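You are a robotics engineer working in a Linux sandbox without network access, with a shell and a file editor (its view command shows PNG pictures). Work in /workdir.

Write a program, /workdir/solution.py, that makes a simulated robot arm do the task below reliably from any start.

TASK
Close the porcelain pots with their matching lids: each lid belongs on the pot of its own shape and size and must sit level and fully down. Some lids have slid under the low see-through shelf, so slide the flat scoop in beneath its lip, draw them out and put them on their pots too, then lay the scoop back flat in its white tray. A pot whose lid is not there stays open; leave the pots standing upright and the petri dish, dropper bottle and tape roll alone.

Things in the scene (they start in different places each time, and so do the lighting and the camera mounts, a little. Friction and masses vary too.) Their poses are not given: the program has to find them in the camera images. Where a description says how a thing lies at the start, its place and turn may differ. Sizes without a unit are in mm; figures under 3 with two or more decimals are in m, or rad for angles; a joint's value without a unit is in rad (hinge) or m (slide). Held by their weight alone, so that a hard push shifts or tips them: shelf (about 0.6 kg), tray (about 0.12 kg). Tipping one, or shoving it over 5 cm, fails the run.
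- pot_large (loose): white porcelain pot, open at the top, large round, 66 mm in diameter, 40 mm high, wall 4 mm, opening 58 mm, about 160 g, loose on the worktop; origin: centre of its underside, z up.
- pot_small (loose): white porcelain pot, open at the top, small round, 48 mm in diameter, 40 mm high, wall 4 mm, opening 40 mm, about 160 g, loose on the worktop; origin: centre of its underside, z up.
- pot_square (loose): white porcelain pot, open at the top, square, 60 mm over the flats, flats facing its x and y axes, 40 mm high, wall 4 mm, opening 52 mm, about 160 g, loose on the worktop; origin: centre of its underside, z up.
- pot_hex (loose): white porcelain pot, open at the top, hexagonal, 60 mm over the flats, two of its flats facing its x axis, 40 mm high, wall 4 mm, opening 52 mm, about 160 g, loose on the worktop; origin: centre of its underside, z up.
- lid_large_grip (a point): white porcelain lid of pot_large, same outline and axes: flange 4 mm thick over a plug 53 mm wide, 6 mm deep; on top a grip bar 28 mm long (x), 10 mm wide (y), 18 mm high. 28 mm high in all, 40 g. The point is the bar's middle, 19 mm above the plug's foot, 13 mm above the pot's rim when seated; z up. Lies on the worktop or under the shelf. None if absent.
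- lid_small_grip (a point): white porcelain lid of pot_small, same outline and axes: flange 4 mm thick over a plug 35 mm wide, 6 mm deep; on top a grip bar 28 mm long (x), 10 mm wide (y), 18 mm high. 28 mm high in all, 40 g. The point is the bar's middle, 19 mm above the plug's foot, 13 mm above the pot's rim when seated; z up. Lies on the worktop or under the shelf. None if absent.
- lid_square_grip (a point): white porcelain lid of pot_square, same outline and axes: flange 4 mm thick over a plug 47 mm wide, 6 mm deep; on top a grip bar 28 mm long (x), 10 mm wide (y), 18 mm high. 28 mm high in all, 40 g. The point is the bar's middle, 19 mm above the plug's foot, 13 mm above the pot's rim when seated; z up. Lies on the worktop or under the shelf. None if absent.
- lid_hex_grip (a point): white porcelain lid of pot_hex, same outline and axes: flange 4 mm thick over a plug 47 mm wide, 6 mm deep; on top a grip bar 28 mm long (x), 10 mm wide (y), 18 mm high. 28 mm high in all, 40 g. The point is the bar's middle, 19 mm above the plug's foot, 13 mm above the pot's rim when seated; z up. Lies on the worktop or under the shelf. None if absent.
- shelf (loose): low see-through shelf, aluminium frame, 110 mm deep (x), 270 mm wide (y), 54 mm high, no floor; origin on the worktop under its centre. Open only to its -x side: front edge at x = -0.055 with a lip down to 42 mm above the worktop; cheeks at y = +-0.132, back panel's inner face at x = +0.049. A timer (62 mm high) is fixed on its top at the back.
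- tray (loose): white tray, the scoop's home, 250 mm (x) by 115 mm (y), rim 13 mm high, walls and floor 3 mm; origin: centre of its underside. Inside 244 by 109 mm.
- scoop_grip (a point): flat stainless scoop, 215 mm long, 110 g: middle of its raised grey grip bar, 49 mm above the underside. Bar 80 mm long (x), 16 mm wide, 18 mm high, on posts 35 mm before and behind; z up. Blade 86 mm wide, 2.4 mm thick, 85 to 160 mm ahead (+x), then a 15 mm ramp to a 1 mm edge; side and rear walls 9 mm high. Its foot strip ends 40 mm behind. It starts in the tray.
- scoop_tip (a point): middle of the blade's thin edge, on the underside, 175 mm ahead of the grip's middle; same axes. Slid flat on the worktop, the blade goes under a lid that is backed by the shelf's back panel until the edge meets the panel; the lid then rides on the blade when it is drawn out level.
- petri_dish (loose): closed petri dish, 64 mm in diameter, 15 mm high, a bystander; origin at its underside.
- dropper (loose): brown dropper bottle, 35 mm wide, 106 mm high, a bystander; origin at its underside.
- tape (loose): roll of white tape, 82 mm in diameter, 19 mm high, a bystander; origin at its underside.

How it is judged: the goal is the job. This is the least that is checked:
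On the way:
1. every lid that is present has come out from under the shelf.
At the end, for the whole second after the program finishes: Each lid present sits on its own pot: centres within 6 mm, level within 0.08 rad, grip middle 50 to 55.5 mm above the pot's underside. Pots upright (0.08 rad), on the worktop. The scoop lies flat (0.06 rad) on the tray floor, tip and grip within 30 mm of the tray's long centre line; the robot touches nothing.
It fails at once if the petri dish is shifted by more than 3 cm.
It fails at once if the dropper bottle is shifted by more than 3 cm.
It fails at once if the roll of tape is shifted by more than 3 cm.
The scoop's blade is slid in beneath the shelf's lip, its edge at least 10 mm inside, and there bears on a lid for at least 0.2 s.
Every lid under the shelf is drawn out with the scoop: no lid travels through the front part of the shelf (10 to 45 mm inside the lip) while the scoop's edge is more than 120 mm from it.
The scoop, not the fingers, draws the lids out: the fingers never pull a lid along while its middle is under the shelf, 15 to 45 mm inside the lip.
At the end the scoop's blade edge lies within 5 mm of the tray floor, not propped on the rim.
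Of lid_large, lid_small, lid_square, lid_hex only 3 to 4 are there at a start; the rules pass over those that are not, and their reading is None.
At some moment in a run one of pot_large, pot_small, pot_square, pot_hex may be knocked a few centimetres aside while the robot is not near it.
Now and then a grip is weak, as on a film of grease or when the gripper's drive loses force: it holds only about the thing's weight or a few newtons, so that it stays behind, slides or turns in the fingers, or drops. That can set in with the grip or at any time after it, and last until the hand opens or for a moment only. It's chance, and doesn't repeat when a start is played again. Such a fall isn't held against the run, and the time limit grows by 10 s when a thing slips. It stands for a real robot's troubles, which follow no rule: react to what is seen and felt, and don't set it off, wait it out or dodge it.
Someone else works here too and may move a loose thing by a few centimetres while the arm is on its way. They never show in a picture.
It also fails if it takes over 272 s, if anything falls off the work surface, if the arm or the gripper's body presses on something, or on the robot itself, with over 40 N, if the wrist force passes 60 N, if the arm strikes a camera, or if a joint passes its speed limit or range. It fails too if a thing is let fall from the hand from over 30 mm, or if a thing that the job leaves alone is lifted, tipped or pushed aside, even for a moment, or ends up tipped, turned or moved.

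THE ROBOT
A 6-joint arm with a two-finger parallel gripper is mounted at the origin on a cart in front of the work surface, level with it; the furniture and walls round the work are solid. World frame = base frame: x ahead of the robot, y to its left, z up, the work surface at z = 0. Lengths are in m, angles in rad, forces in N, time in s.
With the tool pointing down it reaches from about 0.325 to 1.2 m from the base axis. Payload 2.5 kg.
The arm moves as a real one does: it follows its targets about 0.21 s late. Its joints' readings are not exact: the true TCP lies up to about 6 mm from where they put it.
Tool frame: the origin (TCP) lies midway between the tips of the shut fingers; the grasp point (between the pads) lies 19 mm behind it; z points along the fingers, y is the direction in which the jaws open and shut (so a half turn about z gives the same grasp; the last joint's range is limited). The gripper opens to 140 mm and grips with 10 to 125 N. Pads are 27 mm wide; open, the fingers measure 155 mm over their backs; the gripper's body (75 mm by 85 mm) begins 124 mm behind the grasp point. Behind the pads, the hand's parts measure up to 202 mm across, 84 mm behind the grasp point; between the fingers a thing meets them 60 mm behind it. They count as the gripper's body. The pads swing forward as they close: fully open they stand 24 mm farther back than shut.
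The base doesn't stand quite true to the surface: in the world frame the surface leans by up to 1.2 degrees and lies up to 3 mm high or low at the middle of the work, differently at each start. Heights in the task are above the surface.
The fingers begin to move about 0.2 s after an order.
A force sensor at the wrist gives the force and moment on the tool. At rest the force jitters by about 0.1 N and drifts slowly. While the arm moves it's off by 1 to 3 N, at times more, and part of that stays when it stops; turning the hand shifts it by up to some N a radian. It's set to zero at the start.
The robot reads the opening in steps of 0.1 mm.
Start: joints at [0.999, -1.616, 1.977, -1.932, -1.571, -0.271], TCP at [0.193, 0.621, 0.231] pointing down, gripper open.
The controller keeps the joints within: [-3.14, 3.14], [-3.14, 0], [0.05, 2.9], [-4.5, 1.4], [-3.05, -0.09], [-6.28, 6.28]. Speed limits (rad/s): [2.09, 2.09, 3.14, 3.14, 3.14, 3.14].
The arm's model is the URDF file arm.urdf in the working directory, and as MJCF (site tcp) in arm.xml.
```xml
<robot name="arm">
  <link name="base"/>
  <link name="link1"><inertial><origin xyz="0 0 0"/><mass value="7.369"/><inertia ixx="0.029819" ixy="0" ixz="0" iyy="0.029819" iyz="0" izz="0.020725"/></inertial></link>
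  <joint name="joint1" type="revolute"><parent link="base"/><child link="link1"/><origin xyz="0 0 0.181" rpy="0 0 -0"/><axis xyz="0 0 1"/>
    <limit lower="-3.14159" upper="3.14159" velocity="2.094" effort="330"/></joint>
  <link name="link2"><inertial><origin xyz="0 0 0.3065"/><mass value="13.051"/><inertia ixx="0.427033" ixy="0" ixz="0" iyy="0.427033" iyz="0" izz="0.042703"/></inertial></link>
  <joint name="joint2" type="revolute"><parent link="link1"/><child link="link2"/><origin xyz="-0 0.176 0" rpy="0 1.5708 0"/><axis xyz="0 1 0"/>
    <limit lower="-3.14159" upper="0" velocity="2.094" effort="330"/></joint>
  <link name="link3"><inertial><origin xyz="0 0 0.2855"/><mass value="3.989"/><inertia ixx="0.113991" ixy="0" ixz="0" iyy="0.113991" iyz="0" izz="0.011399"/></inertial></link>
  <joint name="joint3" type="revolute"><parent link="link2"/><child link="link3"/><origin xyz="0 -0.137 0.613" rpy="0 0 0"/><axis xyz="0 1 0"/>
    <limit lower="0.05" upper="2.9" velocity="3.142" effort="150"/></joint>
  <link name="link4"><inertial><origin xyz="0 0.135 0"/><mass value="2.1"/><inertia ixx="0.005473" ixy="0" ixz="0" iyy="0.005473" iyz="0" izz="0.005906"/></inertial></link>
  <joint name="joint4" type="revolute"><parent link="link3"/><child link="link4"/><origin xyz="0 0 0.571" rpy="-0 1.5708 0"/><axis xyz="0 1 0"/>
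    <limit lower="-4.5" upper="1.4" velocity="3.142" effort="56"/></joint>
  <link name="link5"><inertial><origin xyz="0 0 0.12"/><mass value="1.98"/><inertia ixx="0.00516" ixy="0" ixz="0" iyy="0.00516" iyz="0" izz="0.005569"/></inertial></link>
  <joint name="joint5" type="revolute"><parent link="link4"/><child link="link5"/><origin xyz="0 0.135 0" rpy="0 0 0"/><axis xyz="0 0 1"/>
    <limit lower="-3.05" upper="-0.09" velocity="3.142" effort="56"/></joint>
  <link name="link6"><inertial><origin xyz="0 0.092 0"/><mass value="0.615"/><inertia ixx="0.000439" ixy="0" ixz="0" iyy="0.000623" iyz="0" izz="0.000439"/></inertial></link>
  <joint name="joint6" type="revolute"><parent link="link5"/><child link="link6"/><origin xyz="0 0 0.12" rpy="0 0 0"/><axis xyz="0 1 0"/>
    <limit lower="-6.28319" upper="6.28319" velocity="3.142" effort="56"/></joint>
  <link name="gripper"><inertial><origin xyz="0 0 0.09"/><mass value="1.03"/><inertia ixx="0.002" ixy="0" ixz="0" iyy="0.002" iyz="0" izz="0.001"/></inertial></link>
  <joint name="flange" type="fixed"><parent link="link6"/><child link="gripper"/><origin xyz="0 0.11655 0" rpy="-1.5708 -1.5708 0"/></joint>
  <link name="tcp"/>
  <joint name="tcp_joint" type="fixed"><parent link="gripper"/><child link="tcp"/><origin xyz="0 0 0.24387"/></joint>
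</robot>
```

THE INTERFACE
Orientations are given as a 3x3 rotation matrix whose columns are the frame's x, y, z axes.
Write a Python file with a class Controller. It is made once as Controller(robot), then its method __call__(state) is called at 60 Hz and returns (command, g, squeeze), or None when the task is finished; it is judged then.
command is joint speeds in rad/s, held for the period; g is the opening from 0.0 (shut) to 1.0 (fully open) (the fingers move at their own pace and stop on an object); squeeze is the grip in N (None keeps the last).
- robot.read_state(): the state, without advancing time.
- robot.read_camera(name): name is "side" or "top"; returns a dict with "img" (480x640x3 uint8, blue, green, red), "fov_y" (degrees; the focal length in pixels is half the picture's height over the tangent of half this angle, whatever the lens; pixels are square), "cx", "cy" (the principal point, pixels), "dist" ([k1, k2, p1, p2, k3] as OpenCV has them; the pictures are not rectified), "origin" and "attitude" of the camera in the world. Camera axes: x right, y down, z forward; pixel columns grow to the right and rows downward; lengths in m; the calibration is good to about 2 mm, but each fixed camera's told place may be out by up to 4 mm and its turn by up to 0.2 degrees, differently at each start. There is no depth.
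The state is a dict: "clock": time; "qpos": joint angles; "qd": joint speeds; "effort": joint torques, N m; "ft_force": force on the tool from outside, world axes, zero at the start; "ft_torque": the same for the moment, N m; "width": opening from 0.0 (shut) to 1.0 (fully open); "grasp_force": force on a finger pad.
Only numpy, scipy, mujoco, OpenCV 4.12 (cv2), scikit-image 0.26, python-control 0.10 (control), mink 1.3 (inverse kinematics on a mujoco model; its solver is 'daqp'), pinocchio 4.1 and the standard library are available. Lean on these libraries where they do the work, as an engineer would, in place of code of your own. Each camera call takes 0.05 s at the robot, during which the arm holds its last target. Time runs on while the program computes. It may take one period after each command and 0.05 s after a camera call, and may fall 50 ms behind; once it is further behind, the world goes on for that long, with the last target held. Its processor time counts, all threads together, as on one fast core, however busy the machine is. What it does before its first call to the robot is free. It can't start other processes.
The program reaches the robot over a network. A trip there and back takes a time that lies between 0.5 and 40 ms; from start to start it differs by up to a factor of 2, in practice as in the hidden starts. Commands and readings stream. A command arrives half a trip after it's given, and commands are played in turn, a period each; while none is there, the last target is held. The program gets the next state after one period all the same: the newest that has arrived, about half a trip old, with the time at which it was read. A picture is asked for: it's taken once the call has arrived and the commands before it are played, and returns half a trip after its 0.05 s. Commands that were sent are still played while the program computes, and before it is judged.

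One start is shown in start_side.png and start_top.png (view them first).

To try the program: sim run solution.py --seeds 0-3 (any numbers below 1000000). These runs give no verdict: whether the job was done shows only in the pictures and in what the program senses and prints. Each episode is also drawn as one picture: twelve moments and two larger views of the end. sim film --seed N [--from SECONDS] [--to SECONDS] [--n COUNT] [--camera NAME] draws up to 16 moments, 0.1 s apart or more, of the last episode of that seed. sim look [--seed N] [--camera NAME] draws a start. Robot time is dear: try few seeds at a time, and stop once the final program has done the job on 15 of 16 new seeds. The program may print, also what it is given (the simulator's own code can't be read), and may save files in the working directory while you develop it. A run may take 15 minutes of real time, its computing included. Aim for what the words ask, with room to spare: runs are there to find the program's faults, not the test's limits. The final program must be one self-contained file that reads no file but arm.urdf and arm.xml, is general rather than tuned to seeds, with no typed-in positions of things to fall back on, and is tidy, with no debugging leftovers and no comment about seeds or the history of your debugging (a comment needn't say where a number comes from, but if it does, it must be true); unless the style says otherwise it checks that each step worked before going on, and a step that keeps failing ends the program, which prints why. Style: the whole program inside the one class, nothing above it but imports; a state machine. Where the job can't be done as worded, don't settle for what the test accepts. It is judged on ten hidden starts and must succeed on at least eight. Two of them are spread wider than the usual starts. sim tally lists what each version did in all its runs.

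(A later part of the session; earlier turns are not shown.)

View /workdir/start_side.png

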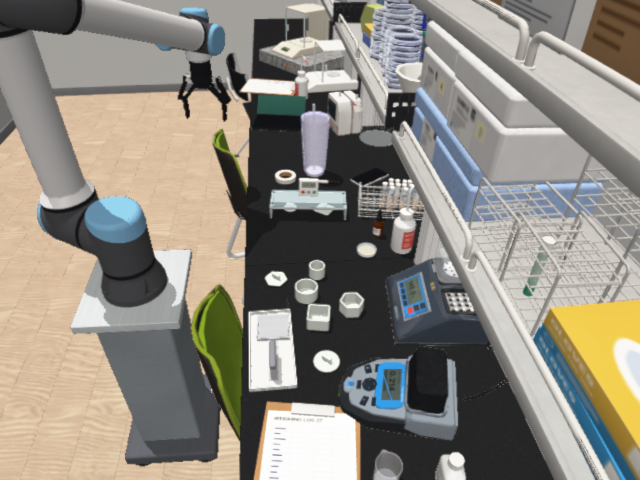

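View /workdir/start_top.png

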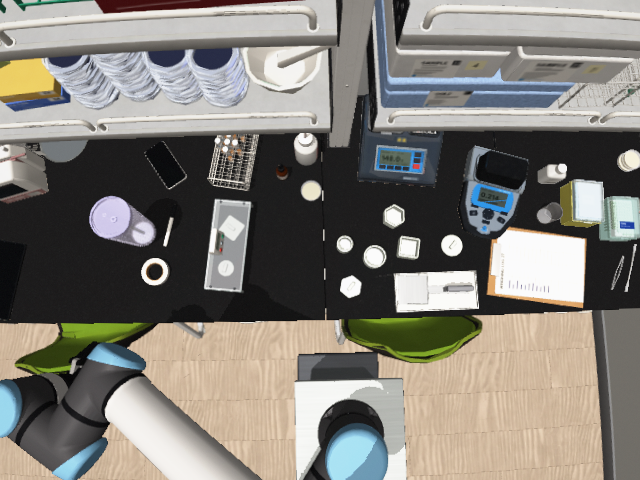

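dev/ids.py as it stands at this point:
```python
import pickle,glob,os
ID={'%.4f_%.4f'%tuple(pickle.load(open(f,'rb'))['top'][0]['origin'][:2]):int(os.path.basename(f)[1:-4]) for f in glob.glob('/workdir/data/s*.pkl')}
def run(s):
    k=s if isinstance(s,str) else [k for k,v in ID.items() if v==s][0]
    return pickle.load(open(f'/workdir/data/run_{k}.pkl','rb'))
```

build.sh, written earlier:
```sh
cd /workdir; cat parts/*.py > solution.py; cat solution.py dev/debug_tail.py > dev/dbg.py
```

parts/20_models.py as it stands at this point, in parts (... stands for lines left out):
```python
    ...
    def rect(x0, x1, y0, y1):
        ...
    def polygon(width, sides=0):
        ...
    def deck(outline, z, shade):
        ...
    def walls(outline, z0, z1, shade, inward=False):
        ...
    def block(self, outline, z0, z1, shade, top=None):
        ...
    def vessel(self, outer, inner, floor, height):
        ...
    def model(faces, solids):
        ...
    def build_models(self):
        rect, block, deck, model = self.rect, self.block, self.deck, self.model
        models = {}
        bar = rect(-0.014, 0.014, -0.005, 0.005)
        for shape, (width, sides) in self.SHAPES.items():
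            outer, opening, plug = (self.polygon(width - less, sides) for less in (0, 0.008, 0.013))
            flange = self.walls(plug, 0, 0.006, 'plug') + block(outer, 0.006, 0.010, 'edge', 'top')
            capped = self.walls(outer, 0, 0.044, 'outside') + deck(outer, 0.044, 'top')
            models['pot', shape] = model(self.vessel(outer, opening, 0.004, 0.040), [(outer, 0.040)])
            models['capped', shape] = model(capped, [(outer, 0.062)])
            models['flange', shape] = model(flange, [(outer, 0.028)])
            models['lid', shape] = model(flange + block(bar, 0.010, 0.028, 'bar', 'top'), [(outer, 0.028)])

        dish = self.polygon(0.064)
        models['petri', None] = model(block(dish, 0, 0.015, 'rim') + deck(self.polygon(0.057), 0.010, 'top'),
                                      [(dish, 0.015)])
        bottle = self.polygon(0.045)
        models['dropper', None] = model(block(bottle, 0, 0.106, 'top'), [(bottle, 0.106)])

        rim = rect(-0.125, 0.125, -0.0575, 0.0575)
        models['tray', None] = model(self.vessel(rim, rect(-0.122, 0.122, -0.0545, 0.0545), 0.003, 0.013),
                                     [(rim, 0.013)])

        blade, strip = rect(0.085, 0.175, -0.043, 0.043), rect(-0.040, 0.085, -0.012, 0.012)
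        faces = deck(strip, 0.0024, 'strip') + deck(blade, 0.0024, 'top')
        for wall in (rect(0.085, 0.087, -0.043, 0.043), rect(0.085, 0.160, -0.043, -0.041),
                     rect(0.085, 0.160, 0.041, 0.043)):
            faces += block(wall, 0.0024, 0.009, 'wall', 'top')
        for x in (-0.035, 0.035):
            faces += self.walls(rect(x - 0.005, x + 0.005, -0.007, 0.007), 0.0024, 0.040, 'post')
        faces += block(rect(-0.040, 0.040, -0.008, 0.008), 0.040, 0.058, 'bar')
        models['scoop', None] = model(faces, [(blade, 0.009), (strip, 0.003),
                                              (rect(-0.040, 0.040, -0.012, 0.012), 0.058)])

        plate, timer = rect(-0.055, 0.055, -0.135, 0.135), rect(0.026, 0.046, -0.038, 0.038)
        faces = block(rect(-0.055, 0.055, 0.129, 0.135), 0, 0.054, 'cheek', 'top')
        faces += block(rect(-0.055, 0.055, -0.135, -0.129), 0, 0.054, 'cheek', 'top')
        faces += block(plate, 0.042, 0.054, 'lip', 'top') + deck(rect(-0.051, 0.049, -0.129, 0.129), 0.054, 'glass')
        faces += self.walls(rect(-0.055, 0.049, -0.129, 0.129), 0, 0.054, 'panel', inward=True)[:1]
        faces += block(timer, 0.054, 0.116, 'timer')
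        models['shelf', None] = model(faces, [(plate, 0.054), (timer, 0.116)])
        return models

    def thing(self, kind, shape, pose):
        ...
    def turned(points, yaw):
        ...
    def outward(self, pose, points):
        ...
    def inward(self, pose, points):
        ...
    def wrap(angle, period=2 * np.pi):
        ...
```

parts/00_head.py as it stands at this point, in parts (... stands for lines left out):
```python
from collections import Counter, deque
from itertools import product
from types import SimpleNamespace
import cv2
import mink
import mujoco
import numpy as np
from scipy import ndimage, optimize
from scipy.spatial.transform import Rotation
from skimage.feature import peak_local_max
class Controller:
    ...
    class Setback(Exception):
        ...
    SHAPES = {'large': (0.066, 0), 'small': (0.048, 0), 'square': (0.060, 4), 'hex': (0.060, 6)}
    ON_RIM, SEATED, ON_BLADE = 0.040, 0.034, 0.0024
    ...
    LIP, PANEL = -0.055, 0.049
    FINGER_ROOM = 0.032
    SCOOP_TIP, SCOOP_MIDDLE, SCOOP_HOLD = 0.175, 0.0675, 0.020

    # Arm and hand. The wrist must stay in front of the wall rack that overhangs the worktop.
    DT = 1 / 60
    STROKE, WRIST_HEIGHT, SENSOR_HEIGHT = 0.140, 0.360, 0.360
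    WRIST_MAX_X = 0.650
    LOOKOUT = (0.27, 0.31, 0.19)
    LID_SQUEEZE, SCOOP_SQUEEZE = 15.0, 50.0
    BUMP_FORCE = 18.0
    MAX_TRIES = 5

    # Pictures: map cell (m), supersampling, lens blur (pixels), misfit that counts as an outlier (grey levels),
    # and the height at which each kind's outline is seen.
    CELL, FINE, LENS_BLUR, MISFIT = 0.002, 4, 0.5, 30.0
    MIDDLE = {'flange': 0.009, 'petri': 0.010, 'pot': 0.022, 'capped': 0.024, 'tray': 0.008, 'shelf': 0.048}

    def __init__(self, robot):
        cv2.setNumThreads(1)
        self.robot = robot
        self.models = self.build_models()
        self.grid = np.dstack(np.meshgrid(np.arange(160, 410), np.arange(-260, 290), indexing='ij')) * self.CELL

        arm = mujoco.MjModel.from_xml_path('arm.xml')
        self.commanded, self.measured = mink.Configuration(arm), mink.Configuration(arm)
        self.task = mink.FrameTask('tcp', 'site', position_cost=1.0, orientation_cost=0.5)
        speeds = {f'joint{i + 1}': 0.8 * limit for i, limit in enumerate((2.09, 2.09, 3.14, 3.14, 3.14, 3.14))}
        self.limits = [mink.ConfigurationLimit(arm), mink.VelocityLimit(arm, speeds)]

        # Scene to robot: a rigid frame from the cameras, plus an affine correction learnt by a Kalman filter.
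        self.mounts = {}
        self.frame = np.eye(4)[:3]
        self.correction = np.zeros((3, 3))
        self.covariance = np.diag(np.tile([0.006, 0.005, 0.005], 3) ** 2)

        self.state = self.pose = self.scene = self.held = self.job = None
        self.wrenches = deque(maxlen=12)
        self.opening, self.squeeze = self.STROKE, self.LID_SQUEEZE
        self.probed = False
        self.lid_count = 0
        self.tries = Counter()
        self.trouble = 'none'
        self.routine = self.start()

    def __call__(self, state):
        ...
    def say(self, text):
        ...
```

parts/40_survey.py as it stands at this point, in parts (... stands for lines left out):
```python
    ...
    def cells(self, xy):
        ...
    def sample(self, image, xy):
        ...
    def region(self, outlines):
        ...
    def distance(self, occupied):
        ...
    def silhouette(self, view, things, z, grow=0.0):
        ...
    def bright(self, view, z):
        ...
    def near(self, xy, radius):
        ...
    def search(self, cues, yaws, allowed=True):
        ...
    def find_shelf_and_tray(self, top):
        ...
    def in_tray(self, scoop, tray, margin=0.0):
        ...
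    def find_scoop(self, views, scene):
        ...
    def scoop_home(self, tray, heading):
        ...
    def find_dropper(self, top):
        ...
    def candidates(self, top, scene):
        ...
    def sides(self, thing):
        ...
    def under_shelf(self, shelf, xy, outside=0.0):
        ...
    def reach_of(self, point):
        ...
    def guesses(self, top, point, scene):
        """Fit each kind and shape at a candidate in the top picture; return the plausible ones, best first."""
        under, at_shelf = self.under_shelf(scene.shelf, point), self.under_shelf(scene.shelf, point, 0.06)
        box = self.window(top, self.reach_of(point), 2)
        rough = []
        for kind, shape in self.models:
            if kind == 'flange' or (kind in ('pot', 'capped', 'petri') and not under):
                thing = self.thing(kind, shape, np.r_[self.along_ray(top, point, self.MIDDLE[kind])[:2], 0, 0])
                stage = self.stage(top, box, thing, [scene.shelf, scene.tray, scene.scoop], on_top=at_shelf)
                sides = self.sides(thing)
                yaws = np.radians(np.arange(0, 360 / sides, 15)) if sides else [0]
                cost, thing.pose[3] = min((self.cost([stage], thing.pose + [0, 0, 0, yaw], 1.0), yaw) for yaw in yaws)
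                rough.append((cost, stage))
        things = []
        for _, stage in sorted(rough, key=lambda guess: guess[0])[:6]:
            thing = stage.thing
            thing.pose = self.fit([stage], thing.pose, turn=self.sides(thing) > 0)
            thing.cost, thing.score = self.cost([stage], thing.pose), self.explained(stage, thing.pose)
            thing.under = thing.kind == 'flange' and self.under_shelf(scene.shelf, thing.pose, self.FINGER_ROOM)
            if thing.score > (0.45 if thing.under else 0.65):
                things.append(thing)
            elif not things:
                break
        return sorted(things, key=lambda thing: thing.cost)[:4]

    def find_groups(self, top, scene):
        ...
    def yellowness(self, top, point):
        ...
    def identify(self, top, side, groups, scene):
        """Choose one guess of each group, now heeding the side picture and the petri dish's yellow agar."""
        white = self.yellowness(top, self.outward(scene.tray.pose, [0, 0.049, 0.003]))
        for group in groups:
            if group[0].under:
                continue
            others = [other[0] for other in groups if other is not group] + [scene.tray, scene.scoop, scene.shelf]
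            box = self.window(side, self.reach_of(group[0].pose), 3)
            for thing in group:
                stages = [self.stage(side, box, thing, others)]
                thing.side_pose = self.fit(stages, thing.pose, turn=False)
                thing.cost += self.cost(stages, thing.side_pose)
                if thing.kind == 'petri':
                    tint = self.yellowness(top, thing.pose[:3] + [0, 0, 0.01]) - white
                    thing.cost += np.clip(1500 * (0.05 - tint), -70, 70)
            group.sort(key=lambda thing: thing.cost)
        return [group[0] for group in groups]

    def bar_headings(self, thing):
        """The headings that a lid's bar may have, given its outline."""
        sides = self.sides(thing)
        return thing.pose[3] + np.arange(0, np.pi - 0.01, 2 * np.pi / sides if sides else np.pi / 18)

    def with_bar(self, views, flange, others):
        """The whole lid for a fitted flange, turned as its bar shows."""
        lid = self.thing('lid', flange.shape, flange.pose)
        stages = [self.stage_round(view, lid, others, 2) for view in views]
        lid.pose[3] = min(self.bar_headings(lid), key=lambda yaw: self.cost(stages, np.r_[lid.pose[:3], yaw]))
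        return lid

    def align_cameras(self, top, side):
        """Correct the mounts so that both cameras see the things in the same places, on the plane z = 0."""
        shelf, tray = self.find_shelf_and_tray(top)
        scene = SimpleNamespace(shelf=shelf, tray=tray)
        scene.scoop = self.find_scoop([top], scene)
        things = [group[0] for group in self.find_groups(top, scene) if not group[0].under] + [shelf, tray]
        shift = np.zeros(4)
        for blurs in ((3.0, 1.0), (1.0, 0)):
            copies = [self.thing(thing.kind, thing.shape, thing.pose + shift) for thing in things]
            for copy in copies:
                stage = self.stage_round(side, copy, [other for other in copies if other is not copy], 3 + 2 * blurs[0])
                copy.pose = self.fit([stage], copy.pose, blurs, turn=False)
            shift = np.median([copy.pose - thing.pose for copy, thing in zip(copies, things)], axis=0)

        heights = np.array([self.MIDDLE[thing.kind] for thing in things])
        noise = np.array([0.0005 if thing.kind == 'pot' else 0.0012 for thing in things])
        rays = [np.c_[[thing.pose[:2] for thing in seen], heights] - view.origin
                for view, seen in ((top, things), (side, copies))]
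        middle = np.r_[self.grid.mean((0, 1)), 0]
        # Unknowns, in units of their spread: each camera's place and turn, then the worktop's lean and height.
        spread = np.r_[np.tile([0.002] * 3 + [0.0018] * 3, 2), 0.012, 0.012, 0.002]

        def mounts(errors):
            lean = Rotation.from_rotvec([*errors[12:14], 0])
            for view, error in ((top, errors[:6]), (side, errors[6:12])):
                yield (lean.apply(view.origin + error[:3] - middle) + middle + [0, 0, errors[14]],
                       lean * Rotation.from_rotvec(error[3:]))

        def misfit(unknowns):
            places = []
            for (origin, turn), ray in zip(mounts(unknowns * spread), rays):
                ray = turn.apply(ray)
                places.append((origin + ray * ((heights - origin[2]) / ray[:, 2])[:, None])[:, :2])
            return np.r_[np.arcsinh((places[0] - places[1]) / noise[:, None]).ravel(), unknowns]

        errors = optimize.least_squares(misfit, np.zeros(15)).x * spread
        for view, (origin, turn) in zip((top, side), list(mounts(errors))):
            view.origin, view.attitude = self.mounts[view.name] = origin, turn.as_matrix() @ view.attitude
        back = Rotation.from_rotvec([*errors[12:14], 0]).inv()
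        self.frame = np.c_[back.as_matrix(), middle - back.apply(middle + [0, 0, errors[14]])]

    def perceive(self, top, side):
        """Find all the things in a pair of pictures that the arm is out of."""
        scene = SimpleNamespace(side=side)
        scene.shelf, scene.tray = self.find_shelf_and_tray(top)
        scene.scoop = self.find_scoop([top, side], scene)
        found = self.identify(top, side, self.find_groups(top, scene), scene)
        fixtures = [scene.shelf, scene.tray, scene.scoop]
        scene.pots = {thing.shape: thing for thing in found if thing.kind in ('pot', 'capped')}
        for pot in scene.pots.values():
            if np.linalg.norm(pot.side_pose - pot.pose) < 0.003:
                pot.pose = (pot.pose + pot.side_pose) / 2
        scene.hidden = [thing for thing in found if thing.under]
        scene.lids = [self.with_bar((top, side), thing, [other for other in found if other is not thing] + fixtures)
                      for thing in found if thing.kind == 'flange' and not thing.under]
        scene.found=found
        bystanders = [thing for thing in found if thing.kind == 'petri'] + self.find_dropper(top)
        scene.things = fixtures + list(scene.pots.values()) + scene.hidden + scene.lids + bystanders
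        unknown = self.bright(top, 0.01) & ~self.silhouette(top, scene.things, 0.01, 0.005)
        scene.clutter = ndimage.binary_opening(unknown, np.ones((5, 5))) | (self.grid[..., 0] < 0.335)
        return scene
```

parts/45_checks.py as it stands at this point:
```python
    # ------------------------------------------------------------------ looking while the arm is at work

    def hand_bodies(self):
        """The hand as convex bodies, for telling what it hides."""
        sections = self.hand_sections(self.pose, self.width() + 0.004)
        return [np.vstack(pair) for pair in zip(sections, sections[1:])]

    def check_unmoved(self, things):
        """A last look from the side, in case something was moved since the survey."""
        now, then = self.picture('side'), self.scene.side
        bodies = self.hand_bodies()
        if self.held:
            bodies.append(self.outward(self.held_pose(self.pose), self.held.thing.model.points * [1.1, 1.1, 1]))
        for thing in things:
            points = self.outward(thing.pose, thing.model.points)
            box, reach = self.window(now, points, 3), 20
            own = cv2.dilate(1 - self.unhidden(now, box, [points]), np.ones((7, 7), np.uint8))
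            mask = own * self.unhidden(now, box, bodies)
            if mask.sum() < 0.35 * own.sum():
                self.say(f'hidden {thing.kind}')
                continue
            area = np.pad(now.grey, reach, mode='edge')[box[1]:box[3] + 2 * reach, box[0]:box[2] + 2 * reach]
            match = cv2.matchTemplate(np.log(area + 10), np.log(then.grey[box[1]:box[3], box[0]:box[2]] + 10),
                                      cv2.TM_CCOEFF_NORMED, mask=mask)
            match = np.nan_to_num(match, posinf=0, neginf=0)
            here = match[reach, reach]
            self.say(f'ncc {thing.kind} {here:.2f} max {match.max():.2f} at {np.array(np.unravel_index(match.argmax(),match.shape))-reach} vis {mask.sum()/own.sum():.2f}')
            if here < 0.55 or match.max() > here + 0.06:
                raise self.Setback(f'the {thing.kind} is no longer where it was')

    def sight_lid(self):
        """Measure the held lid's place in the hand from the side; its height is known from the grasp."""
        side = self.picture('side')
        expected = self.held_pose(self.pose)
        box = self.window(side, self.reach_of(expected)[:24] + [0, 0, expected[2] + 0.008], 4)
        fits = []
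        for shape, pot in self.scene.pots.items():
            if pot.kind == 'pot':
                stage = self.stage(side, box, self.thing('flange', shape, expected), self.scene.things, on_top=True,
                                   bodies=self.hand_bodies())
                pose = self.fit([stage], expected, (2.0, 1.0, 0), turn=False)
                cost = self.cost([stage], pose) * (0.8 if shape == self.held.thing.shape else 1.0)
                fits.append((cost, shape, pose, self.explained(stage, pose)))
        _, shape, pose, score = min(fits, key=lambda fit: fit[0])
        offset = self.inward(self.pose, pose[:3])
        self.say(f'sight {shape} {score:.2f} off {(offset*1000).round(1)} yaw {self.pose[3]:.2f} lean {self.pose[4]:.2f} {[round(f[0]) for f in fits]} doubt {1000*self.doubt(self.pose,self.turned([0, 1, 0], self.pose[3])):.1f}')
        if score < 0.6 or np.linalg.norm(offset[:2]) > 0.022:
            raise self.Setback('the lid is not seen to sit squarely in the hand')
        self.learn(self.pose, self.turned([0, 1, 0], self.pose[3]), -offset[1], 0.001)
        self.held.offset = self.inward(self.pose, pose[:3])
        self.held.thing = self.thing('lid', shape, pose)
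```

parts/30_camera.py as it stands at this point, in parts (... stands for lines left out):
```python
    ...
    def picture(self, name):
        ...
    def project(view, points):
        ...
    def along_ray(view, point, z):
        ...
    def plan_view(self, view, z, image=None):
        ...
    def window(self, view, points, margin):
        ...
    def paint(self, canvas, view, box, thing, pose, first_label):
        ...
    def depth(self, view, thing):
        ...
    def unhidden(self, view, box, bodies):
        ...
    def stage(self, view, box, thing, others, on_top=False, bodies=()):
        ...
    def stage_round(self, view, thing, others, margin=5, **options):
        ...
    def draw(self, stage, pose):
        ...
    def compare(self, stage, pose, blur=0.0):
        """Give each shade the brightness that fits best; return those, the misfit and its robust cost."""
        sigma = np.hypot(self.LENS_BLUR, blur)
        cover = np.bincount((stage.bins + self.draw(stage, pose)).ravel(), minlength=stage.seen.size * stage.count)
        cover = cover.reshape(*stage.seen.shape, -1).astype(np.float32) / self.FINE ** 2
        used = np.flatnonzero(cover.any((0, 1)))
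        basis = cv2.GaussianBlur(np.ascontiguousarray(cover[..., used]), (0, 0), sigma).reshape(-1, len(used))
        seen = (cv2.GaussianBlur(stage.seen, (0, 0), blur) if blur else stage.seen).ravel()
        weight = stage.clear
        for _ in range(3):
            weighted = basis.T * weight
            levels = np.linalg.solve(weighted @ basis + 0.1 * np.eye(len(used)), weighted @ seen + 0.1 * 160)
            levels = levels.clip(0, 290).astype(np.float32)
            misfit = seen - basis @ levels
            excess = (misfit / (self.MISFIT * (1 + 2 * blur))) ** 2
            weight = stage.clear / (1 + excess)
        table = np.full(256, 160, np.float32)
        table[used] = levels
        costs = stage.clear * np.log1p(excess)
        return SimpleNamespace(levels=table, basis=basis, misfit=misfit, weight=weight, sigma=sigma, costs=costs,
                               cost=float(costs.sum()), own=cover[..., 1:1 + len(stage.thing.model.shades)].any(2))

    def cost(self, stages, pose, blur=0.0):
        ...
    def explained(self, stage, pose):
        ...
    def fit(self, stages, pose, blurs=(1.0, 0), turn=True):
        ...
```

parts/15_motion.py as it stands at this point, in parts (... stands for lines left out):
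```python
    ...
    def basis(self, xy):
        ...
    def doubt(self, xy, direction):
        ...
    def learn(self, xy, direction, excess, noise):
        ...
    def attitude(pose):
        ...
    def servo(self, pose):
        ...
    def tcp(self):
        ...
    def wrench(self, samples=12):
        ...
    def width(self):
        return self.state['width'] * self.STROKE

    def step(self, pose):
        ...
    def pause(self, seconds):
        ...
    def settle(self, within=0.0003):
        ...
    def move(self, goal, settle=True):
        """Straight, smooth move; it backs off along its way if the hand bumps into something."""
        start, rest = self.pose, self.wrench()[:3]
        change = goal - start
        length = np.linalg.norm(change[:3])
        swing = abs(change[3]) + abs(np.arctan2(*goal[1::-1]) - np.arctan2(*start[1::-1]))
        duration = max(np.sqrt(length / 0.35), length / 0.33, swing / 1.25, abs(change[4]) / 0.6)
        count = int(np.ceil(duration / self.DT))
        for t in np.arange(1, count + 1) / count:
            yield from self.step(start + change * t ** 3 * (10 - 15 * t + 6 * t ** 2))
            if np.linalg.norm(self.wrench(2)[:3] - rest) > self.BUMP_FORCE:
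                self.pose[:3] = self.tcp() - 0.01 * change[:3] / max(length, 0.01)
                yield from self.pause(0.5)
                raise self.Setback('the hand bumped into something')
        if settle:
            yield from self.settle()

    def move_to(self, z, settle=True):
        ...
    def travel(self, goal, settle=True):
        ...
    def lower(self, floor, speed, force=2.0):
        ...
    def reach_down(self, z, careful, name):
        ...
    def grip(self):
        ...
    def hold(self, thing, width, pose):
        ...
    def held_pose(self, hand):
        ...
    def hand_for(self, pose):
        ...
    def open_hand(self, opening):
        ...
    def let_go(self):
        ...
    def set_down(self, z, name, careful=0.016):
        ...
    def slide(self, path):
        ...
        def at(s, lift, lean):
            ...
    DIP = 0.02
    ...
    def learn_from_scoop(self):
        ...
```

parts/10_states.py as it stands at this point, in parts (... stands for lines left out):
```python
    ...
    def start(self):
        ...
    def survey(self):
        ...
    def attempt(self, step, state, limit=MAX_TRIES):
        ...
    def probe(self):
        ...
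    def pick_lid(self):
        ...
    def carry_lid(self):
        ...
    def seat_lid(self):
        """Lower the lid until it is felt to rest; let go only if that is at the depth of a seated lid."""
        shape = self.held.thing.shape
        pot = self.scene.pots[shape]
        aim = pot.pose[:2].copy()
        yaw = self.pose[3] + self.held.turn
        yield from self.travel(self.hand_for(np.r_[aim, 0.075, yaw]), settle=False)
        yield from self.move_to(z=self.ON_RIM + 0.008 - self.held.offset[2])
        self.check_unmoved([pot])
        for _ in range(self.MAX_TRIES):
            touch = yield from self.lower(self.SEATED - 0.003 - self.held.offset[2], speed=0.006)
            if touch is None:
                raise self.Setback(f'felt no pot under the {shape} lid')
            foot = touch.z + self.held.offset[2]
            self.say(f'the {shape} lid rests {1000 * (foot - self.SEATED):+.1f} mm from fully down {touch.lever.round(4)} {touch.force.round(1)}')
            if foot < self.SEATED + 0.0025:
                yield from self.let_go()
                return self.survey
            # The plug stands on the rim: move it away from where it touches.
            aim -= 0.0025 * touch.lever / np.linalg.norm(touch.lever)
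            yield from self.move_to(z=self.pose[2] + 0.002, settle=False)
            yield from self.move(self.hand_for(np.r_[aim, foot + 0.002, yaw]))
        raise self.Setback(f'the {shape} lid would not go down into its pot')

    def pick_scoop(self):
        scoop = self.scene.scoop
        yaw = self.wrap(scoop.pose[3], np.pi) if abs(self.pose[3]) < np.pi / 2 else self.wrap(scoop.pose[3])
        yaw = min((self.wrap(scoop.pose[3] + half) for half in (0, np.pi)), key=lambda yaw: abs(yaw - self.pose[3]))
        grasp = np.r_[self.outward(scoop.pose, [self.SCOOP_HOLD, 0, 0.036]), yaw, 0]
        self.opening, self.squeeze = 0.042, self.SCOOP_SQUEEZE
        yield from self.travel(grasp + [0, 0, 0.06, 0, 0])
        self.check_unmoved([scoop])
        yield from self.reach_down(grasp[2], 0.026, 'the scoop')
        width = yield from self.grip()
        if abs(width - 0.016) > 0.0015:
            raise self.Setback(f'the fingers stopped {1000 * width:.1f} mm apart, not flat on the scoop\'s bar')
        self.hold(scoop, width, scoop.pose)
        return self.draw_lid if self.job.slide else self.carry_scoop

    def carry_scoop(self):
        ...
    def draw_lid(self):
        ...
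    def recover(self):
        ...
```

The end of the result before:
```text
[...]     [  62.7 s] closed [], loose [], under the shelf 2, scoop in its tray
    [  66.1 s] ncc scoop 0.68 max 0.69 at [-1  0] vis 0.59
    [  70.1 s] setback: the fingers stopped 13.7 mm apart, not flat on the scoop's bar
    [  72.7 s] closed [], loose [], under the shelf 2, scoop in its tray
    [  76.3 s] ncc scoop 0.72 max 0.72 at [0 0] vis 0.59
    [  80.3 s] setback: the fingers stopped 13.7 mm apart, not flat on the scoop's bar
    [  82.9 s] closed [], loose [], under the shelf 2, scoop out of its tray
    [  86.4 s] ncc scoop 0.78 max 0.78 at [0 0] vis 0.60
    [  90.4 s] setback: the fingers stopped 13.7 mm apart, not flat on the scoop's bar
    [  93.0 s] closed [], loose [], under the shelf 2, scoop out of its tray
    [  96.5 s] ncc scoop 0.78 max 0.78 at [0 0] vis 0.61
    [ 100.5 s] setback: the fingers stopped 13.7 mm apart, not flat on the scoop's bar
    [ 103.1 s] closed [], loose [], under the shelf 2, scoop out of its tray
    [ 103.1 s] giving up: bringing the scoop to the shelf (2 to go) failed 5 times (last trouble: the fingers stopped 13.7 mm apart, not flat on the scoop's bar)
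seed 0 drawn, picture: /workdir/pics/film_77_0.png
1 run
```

```bash
cd /workdir; cat > dev/plot.py <<'E'
import sys; sys.path.insert(0,'dev'); from ids import *
import numpy as np,matplotlib; matplotlib.use('Agg'); import matplotlib.pyplot as plt
a=sys.argv[1]; log,pics=run(int(a) if a.isdigit() else a); L=np.array(log); m=(L[:,0]>float(sys.argv[2]))&(L[:,0]<float(sys.argv[3])); L=L[m]; t=L[:,0]
f,ax=plt.subplots(5,1,figsize=(18,12),sharex=True)
ax[0].plot(t,L[:,1:4]);ax[0].set_ylabel('F');ax[1].plot(t,L[:,4:7]);ax[1].set_ylabel('T');ax[2].plot(t,L[:,7:9]);ax[2].set_ylim(0,65);ax[3].plot(t,L[:,9:11]);ax[3].plot(t,L[:,14:16],'--');ax[4].plot(t,L[:,11]*1e3);ax[4].plot(t,L[:,16]*1e3,'--')
if len(sys.argv)>4: ax[4].set_ylim(float(sys.argv[4]),float(sys.argv[5]))
for x in ax:x.grid()
plt.tight_layout();plt.savefig('dev/p.png',dpi=85)
E
cat > dev/rep.py <<'E'
import sys; sys.path.insert(0,'dev'); from ids import *
exec(open('dev/t1.py').read().split("def load")[0])
def view(p):
    v=SimpleNamespace(**p['view']); v.grey=v.colour.mean(2,dtype=np.float32); return v
def ctl(p):
    c=Controller(None); c.state={'clock':p['t'],'width':p['width']/0.14}; c.pose=p['pose']
    if p['things']:
        th=[c.thing(*t) for t in p['things']]; g=lambda k:next((t for t in th if t.kind==k),None)
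        c.scene=SimpleNamespace(things=th,shelf=g('shelf'),tray=g('tray'),scoop=g('scoop'),pots={t.shape:t for t in th if t.kind in('pot','capped')},hidden=[t for t in th if t.kind=='flange'])
    if p['held']:
        k,s,o,t=p['held']; c.held=SimpleNamespace(thing=c.thing(k,s,(0,0,0,0)),offset=o,turn=t,width=p['width'])
    return c
def surveys(pics): return [(pics[i],pics[i+1]) for i in range(len(pics)-1) if pics[i]['who']=='survey' and pics[i]['view']['name']=='top']
def zoom(c,v,P,r=24,k=6):
    u,w=np.rint(c.project(v,np.array(P,float))).astype(int); return cv2.resize(v.colour[w-r:w+r,u-r:u+r],None,fx=k,fy=k,interpolation=cv2.INTER_CUBIC)
E
cat > dev/t5.py <<'E'
exec(open('dev/rep.py').read())
log,pics=run(0); ims=[]
a,b=surveys(pics)[3]; c=ctl(a); top,side=view(a),view(b)
for p in c.candidates(top,c.scene):
    g=c.guesses(top,p,c.scene)
    if g:
        c0=[round(t.cost) for t in g]; k0=list(g); c.identify(top,side,[g],c.scene); print(p.round(3),[(t.kind,t.shape,x,round(t.cost),round(t.score,2)) for t,x in zip(k0,c0)])
for s in ('hex','large'):
    for v in (top,side): ims.append(zoom(c,v,c.scene.pots[s].pose[:3]+[0,0,.03]))
for p in pics:
    if p['who']=='sight_lid':
        c=ctl(p); v=view(p); P=c.held_pose(c.pose)[:3]; ims.append(zoom(c,v,P))
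        u,w=np.rint(c.project(v,P)).astype(int); m=c.unhidden(v,np.array([u-24,w-24,u+24,w+24]),c.hand_bodies()); im=ims[-1].copy(); im[cv2.resize(m,None,fx=6,fy=6,interpolation=0)==0,2]=160; ims.append(im)
cv2.imwrite('dev/a.png',np.vstack([np.hstack(ims[:4]),np.hstack(ims[4:8])]))
E
python dev/t5.py; python dev/plot.py 0 22 62 0 110
```

View /workdir/dev/a.png

View /workdir/dev/p.png

View /workdir/pics/film_77_0.png

```text
[ 0.618 -0.234  0.01 ] [('pot', 'large', 70, 270, np.float32(0.96)), ('capped', 'large', 83, 299, np.float32(0.95)), ('capped', 'hex', 196, 497, np.float32(0.89)), ('pot', 'hex', 200, 505, np.float32(0.88))]
[ 0.512 -0.19   0.01 ] [('pot', 'square', 87, 585, np.float32(0.95)), ('capped', 'square', 221, 992, np.float32(0.87)), ('pot', 'large', 364, 1115, np.float32(0.79)), ('flange', 'square', 380, 1707, np.float32(0.79))]
[ 0.676 -0.05   0.01 ] [('pot', 'hex', 57, 404, np.float32(0.96)), ('capped', 'hex', 68, 408, np.float32(0.96)), ('pot', 'large', 192, 569, np.float32(0.87)), ('petri', None, 199, 1014, np.float32(0.87))]
[0.706 0.062 0.01 ] [('petri', None, 42, 354, np.float32(0.97)), ('pot', 'large', 92, 637, np.float32(0.93)), ('flange', 'large', 102, 521, np.float32(0.92)), ('pot', 'hex', 116, 688, np.float32(0.91))]
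[0.608 0.366 0.01 ] [('flange', 'square', 193, 193, np.float32(0.93)), ('flange', 'large', 262, 262, np.float32(0.81)), ('flange', 'hex', 269, 269, np.float32(0.81)), ('flange', 'small', 449, 449, np.float32(0.61))]
[ 0.548 -0.11   0.01 ] [('pot', 'small', 254, 935, np.float32(0.93)), ('capped', 'small', 322, 1095, np.float32(0.86)), ('flange', 'small', 402, 1514, np.float32(0.77)), ('pot', 'hex', 422, 1192, np.float32(0.74))]
[0.486 0.382 0.01 ] [('flange', 'small', 208, 208, np.float32(0.99))]
```

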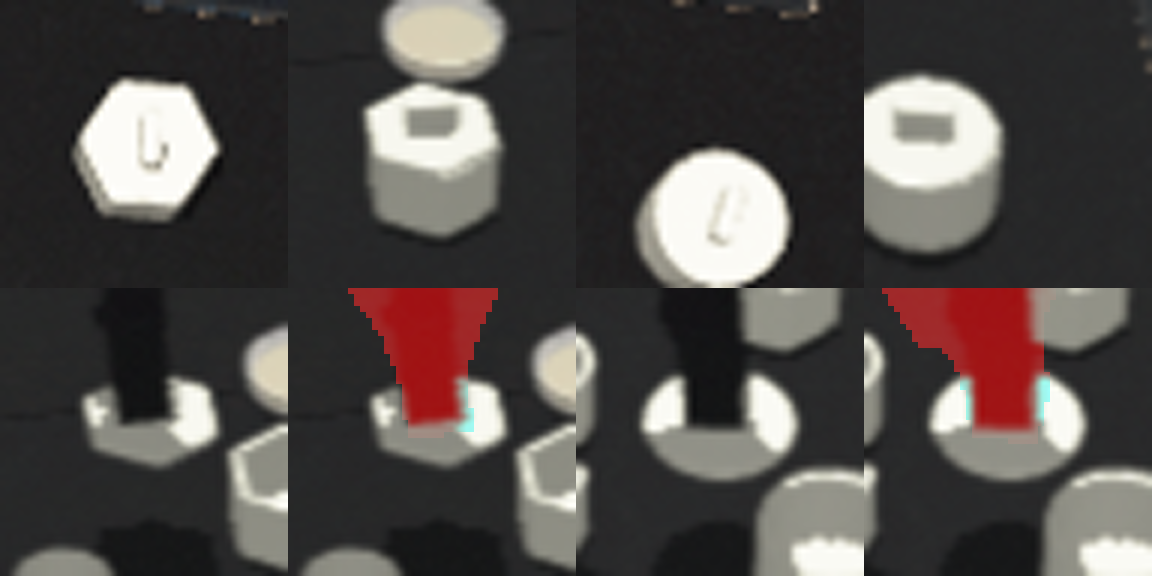

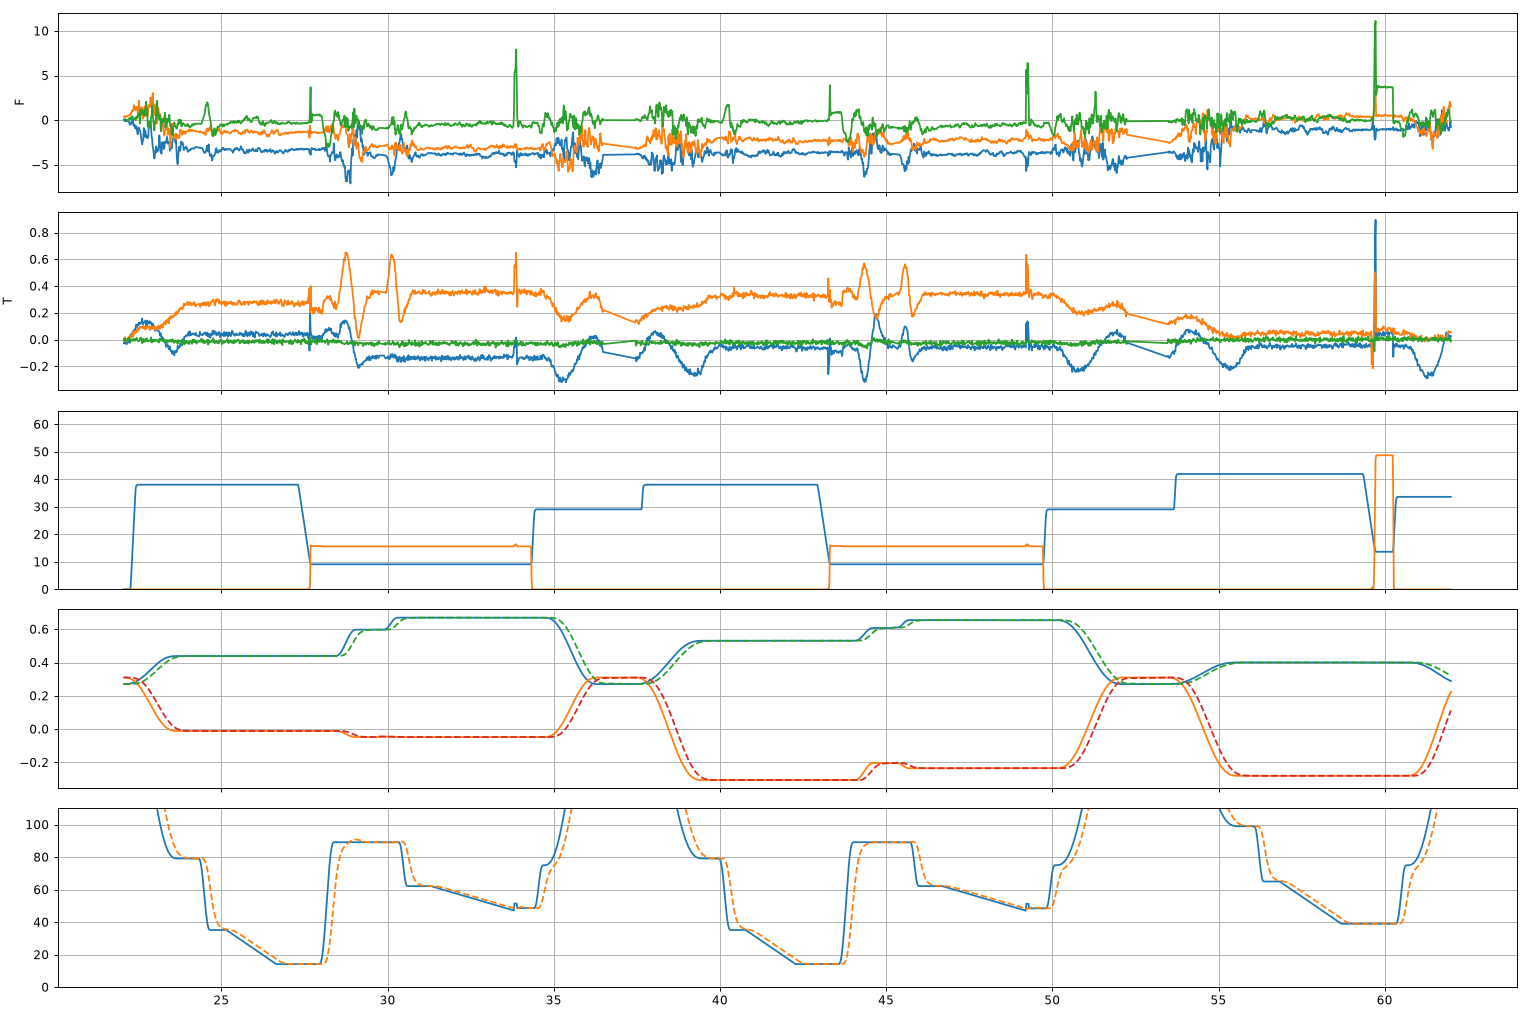

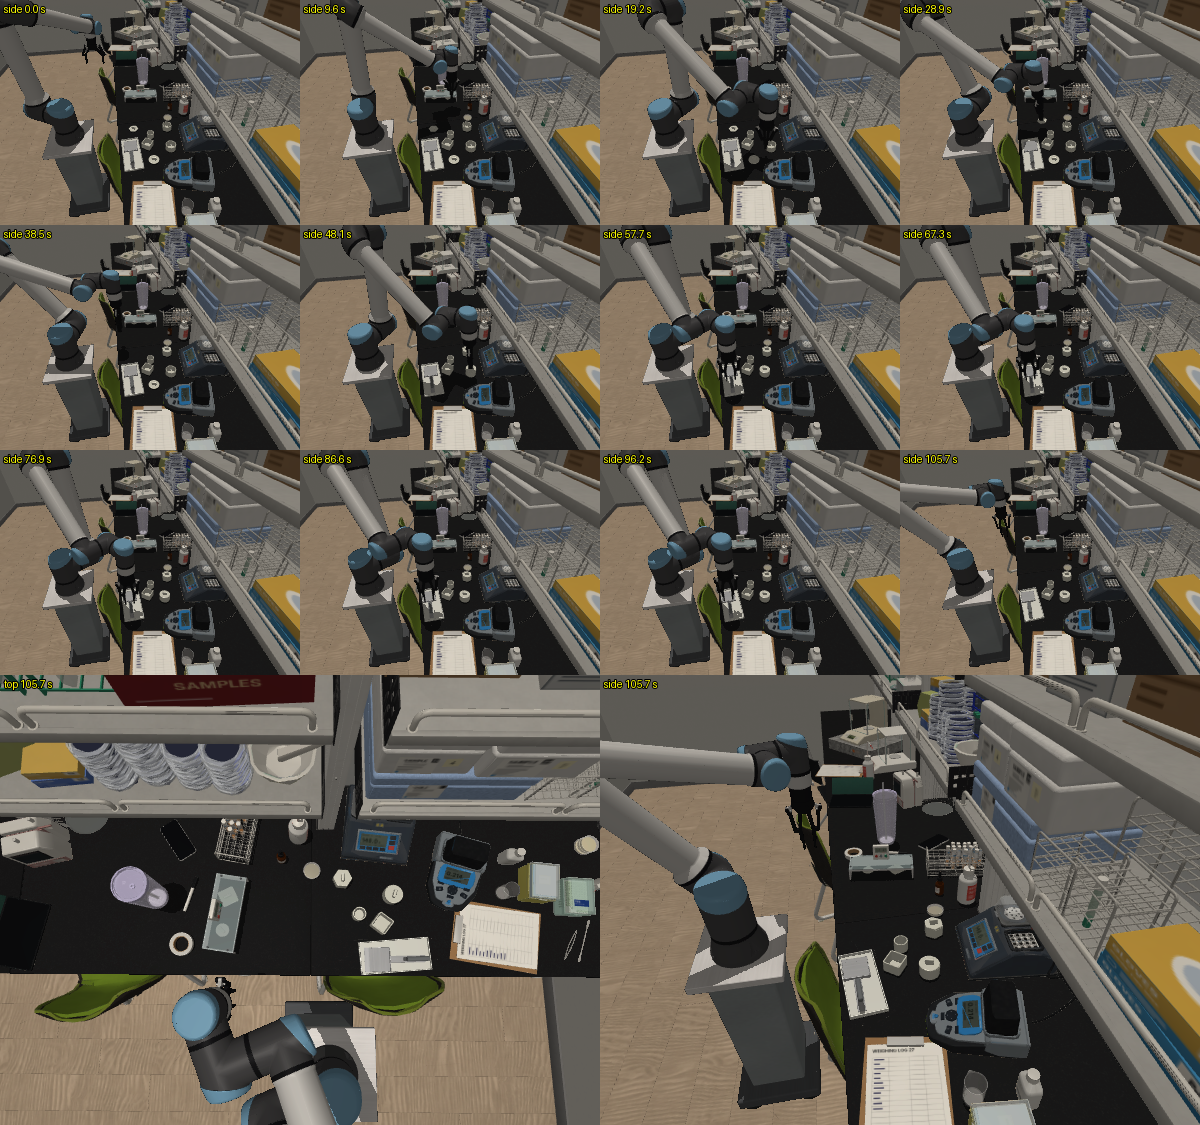

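```bash
cd /workdir; python - <<'E'
import re
def sub(f,a,b,n=1):
    s=open('parts/'+f).read(); assert a in s,(f,a); open('parts/'+f,'w').write(s.replace(a,b))
sub('20_models.py','''            flange = self.walls(plug, 0, 0.006, 'plug') + block(outer, 0.006, 0.010, 'edge', 'top')
            capped = self.walls(outer, 0, 0.044, 'outside') + deck(outer, 0.044, 'top')
''','''            flange = self.walls(plug, 0, 0.006, 'plug') + block(outer, 0.006, 0.010, 'edge', 'top')
            capped = self.walls(outer, 0, 0.044, 'outside') + deck(outer, 0.044, 'top')
            # The hand's shadow falls across a held lid, so its top is cut into patches of their own shade.
            edge = np.vstack([np.linspace(a, b, 24 // len(outer), endpoint=False)
                              for a, b in zip(outer, np.roll(outer, -1, 0))])
            patches = []
            for i, (a, b) in enumerate(zip(edge, np.roll(edge, -1, 0))):
                patches += deck(np.array([a, b, 0.6 * b, 0.6 * a]), 0.010, ('ring', i // 2))
                patches += deck(np.array([0.6 * a, 0.6 * b, 0 * a]), 0.010, ('core', i // 3))
''')
sub('20_models.py',"""model(capped, [(outer, 0.062)])
            models['flange', shape] = model(flange, [(outer, 0.028)])
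""","""model(capped + block(bar, 0.044, 0.062, 'bar', 'top'), [(outer, 0.062)])
            models['held', shape] = model(flange[:-1] + patches, [(outer, 0.028)])
""")
sub('00_head.py',"'flange': 0.009","'lid': 0.009")
sub('00_head.py',"        self.lid_count = 0\n","        self.lid_count = 0\n        self.seated = set()\n        self.alarms = []\n")
sub('40_survey.py',"kind == 'flange' or","kind == 'lid' or")
sub('40_survey.py',"thing.kind == 'flange' and self.under","thing.kind == 'lid' and self.under")
sub('40_survey.py','''                stages = [self.stage(side, box, thing, others)]
                thing.side_pose''','''                stages = [self.stage(side, box, thing, others)]
                if thing.kind in ('lid', 'capped'):
                    self.turn_bar([self.stage_round(view, thing, others, 1) for view in (top, side)], thing)
                if thing.kind == 'capped':
                    thing.cost += -100 if thing.shape in self.seated else 50
                thing.side_pose''')
s=open('parts/40_survey.py').read()
a=s.index("    def bar_headings"); b=s.index("    def align_cameras")
s=s[:a]+'''    def turn_bar(self, stages, thing):
        """Of the headings that a lid's outline allows, give it the one its bar shows."""
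        sides = self.sides(thing)
        yaws = thing.pose[3] + np.arange(0, np.pi - 0.01, 2 * np.pi / sides if sides else np.pi / 18)
        thing.pose[3] = min(yaws, key=lambda yaw: self.cost(stages, np.r_[thing.pose[:3], yaw]))

'''+s[b:]
a=s.index("        scene.lids = [self.with_bar"); b=s.index("        scene.found=found")
s=s[:a]+"        scene.lids = [thing for thing in found if thing.kind == 'lid' and not thing.under]\n"+s[b:]
s=s.replace("return sorted(things, key=lambda thing: thing.cost)[:4]","things.sort(key=lambda thing: thing.cost)\n        return [thing for thing in things[:4] if thing.cost < things[0].cost + 200]")
open('parts/40_survey.py','w').write(s)
sub('45_checks.py',"self.thing('flange', shape, expected)","self.thing('held', shape, expected)")
sub('45_checks.py',"""        for thing in things:
            points""","""        for thing in things:
            if any(np.linalg.norm(thing.pose[:2] - place) < 0.003 for place in self.alarms):
                continue  # It seemed moved before, yet a fresh survey found it in the same place.
            points""")
sub('45_checks.py',"""                raise self.Setback(f'the {thing.kind} is no""","""                self.alarms.append(thing.pose[:2])
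                raise self.Setback(f'the {thing.kind} is no""")
sub('30_camera.py',"levels = levels.clip(0, 290).astype(np.float32)","levels = levels.clip(darkest, 290).astype(np.float32)")
sub('30_camera.py',"        weight = stage.clear\n","        weight = stage.clear\n        darkest = 60 * ((used > 0) & (used <= len(stage.thing.model.shades)))\n")
sub('15_motion.py',"""        return self.state['width'] * self.STROKE
""","""        \"\"\"Distance between the pads' faces; the reading is less by what they give under the squeeze.\"\"\"
        return self.state['width'] * self.STROKE + self.PAD_GIVE * self.state['grasp_force']
""")
sub('00_head.py',"    BUMP_FORCE","    PAD_GIVE = 4.8e-5\n    BUMP_FORCE")
sub('15_motion.py',"""        swing = abs(change[3]) + abs(np.arctan2(*goal[1::-1]) - np.arctan2(*start[1::-1]))
        duration = max(np.sqrt(length / 0.35), length / 0.33, swing / 1.25, abs(change[4]) / 0.6)
""","""        swing = np.arctan2(*goal[1::-1]) - np.arctan2(*start[1::-1])
        duration = max(np.sqrt(length / 0.35), length / 0.35, abs(swing) / 0.75, abs(swing - change[3]) / 1.2,
                       abs(change[4]) / 0.6)
""")
sub('10_states.py',"                yield from self.let_go()\n","                self.seated.add(shape)\n                yield from self.let_go()\n")
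sub('10_states.py',"        yaw = self.wrap(scoop.pose[3], np.pi) if abs(self.pose[3]) < np.pi / 2 else self.wrap(scoop.pose[3])\n","")
s=open('dev/rep.py').read().replace("'width':p['width']/0.14}","'width':p['width']/0.14,'grasp_force':0}").replace("t.kind=='flange'","t.kind=='lid' and 0").replace("c.thing(*t) for t","c.thing(t[0].replace('flange','lid'),*t[1:]) for t"); open('dev/rep.py','w').write(s)
E
sh dev/build.sh; sim run dev/dbg.py --seeds 1
```

```text
seed 1: ran (235.48 s, 14.17 s of it while the program computed)
  peaks (forces smoothed over 0.04 s; joint_speed as a share of its limit): {'wrist_N': 23.84, 'joint_speed': 0.76}; upsets: ['pot_square knocked at 61.6 s']
  printed:
    [   1.4 s] closed [], loose ['square', 'small'], under the shelf 2, scoop in its tray
    [   4.7 s] ncc shelf 1.00 max 1.00 at [0 0] vis 0.92
    [  10.6 s] ncc shelf 0.99 max 0.99 at [0 0] vis 0.84
    [  15.7 s] ncc tray 0.89 max 0.89 at [0 0] vis 0.88
    [  15.7 s] ncc lid 1.00 max 1.00 at [0 0] vis 0.83
    [  21.5 s] closed [], loose ['square', 'small'], under the shelf 2, scoop in its tray
    [  25.0 s] ncc lid 0.99 max 0.99 at [0 0] vis 0.92
    [  30.6 s] sight square 0.94 off [ -0.6   1.1 -13. ] yaw 1.73 lean 0.00 [229, 236, 69, 402] doubt 6.0
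    [  30.6 s] ncc pot 1.00 max 1.00 at [0 0] vis 1.00
    [  32.1 s] ncc pot 0.98 max 0.98 at [0 0] vis 0.57
    [  35.1 s] the square lid rests -0.1 mm from fully down [-0.0108  0.0136] [-1.2  0.8  8.9]
    [  37.5 s] closed ['square'], loose ['small'], under the shelf 2, scoop in its tray
    [  40.4 s] ncc lid 0.99 max 0.99 at [0 0] vis 1.00
    [  45.9 s] sight small 0.94 off [  0.3  -1.4 -13. ] yaw 1.92 lean 0.00 [252, 266, 98] doubt 1.7
    [  45.9 s] ncc pot 1.00 max 1.00 at [0 0] vis 1.00
    [  47.3 s] ncc pot 0.98 max 0.98 at [0 0] vis 0.63
    [  49.3 s] the small lid rests +5.6 mm from fully down [-0.0197  0.0032] [-0.4  0.   4.9]
    [  50.8 s] the small lid rests +5.6 mm from fully down [ 0.0003 -0.0282] [-0.8  0.3  5.1]
    [  52.2 s] the small lid rests +5.6 mm from fully down [ 0.0062 -0.0228] [-0.7  0.6  4.5]
    [  53.6 s] the small lid rests +5.6 mm from fully down [ 0.0086 -0.0254] [-0.9  0.8  4.8]
    [  55.0 s] the small lid rests +5.6 mm from fully down [-0.0251 -0.0229] [-0.5  0.8  4.9]
    [  55.5 s] setback: the small lid would not go down into its pot
    [  59.8 s] set down the lid 4.9 [-1.5  1.8 11.1]
    [  62.5 s] closed ['square'], loose ['small'], under the shelf 2, scoop in its tray
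    [  65.8 s] ncc lid 0.99 max 0.99 at [0 0] vis 0.97
    [  70.9 s] sight small 0.94 off [ -0.2  -0.5 -13. ] yaw 2.09 lean 0.00 [218, 71, 212] doubt 1.4
    [  70.9 s] ncc pot 1.00 max 1.00 at [0 0] vis 1.00
    [  72.3 s] ncc pot 0.98 max 0.98 at [0 0] vis 0.63
    [  75.3 s] the small lid rests +0.1 mm from fully down [-0.0021 -0.0075] [-1.4  1.2  7.8]
    [  77.9 s] closed ['small', 'square'], loose [], under the shelf 2, scoop in its tray
    [  81.5 s] ncc scoop 0.66 max 0.66 at [0 0] vis 0.58
    [  85.9 s] setback: the scoop slipped out of the fingers
    [  88.3 s] closed ['small', 'square'], loose [], under the shelf 2, scoop in its tray
    [  92.0 s] ncc scoop 0.64 max 0.64 at [0 0] vis 0.57
    [ 101.6 s] set down the scoop 0.1 [-2.8  0.3 14.5]
    [ 103.5 s] scoop across -1.2 along 20.3
    [ 103.5 s] closed ['small', 'square'], loose [], under the shelf 2, scoop out of its tray
    [ 106.2 s] ncc scoop 0.94 max 0.94 at [0 0] vis 0.80
    [ 112.8 s] tip touch 3.1
    [ 122.6 s] set down the scoop 0.2 [-1.9  0.1 12.3]
    [ 124.5 s] scoop across -0.6 along 19.7
    [ 124.5 s] closed ['small', 'square'], loose [], under the shelf 1, scoop out of its tray
    [ 127.0 s] ncc scoop 0.94 max 0.94 at [0 0] vis 0.80
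    [ 134.2 s] tip touch 3.5
    [ 144.0 s] set down the scoop 0.3 [-1.8  0.9 10.3]
    [ 146.1 s] scoop across -0.3 along 20.5
    [ 146.1 s] closed ['small', 'square'], loose [], under the shelf 1, scoop out of its tray
    [ 148.9 s] ncc scoop 0.95 max 0.95 at [0 0] vis 0.85
    [ 155.6 s] tip touch 3.4
    [ 165.5 s] set down the scoop 0.3 [-1.   0.1  9.8]
    [ 167.6 s] scoop across -0.1 along 20.3
    [ 167.6 s] closed ['small', 'square'], loose [], under the shelf 1, scoop out of its tray
    [ 170.3 s] ncc scoop 0.95 max 0.95 at [0 0] vis 0.86
    [ 177.0 s] tip touch 3.5
    [ 187.1 s] set down the scoop 0.3 [-1.9 -0.2  9.6]
    [ 189.2 s] scoop across -0.2 along 20.1
    [ 189.2 s] closed ['small', 'square'], loose [], under the shelf 1, scoop out of its tray
    [ 192.0 s] ncc scoop 0.95 max 0.95 at [0 0] vis 0.87
    [ 198.7 s] tip touch 3.4
    [ 209.1 s] set down the scoop 0.3 [-1.5  0.4  9.5]
    [ 211.1 s] scoop across 0.0 along 20.1
    [ 211.1 s] closed ['small', 'square'], loose [], under the shelf 1, scoop out of its tray
    [ 213.8 s] ncc scoop 0.95 max 0.95 at [0 0] vis 0.88
    [ 220.6 s] tip touch 3.3
    [ 231.0 s] set down the scoop 0.3 [-1.7  0.1  9.5]
    [ 233.1 s] scoop across -0.1 along 20.3
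    [ 233.1 s] closed ['small', 'square'], loose [], under the shelf 1, scoop out of its tray
    [ 233.1 s] giving up: drawing out a lid (1 to go) failed 5 times (last trouble: the scoop slipped out of the fingers)
seed 1 drawn, picture: /workdir/pics/film_78_1.png
1 run
```

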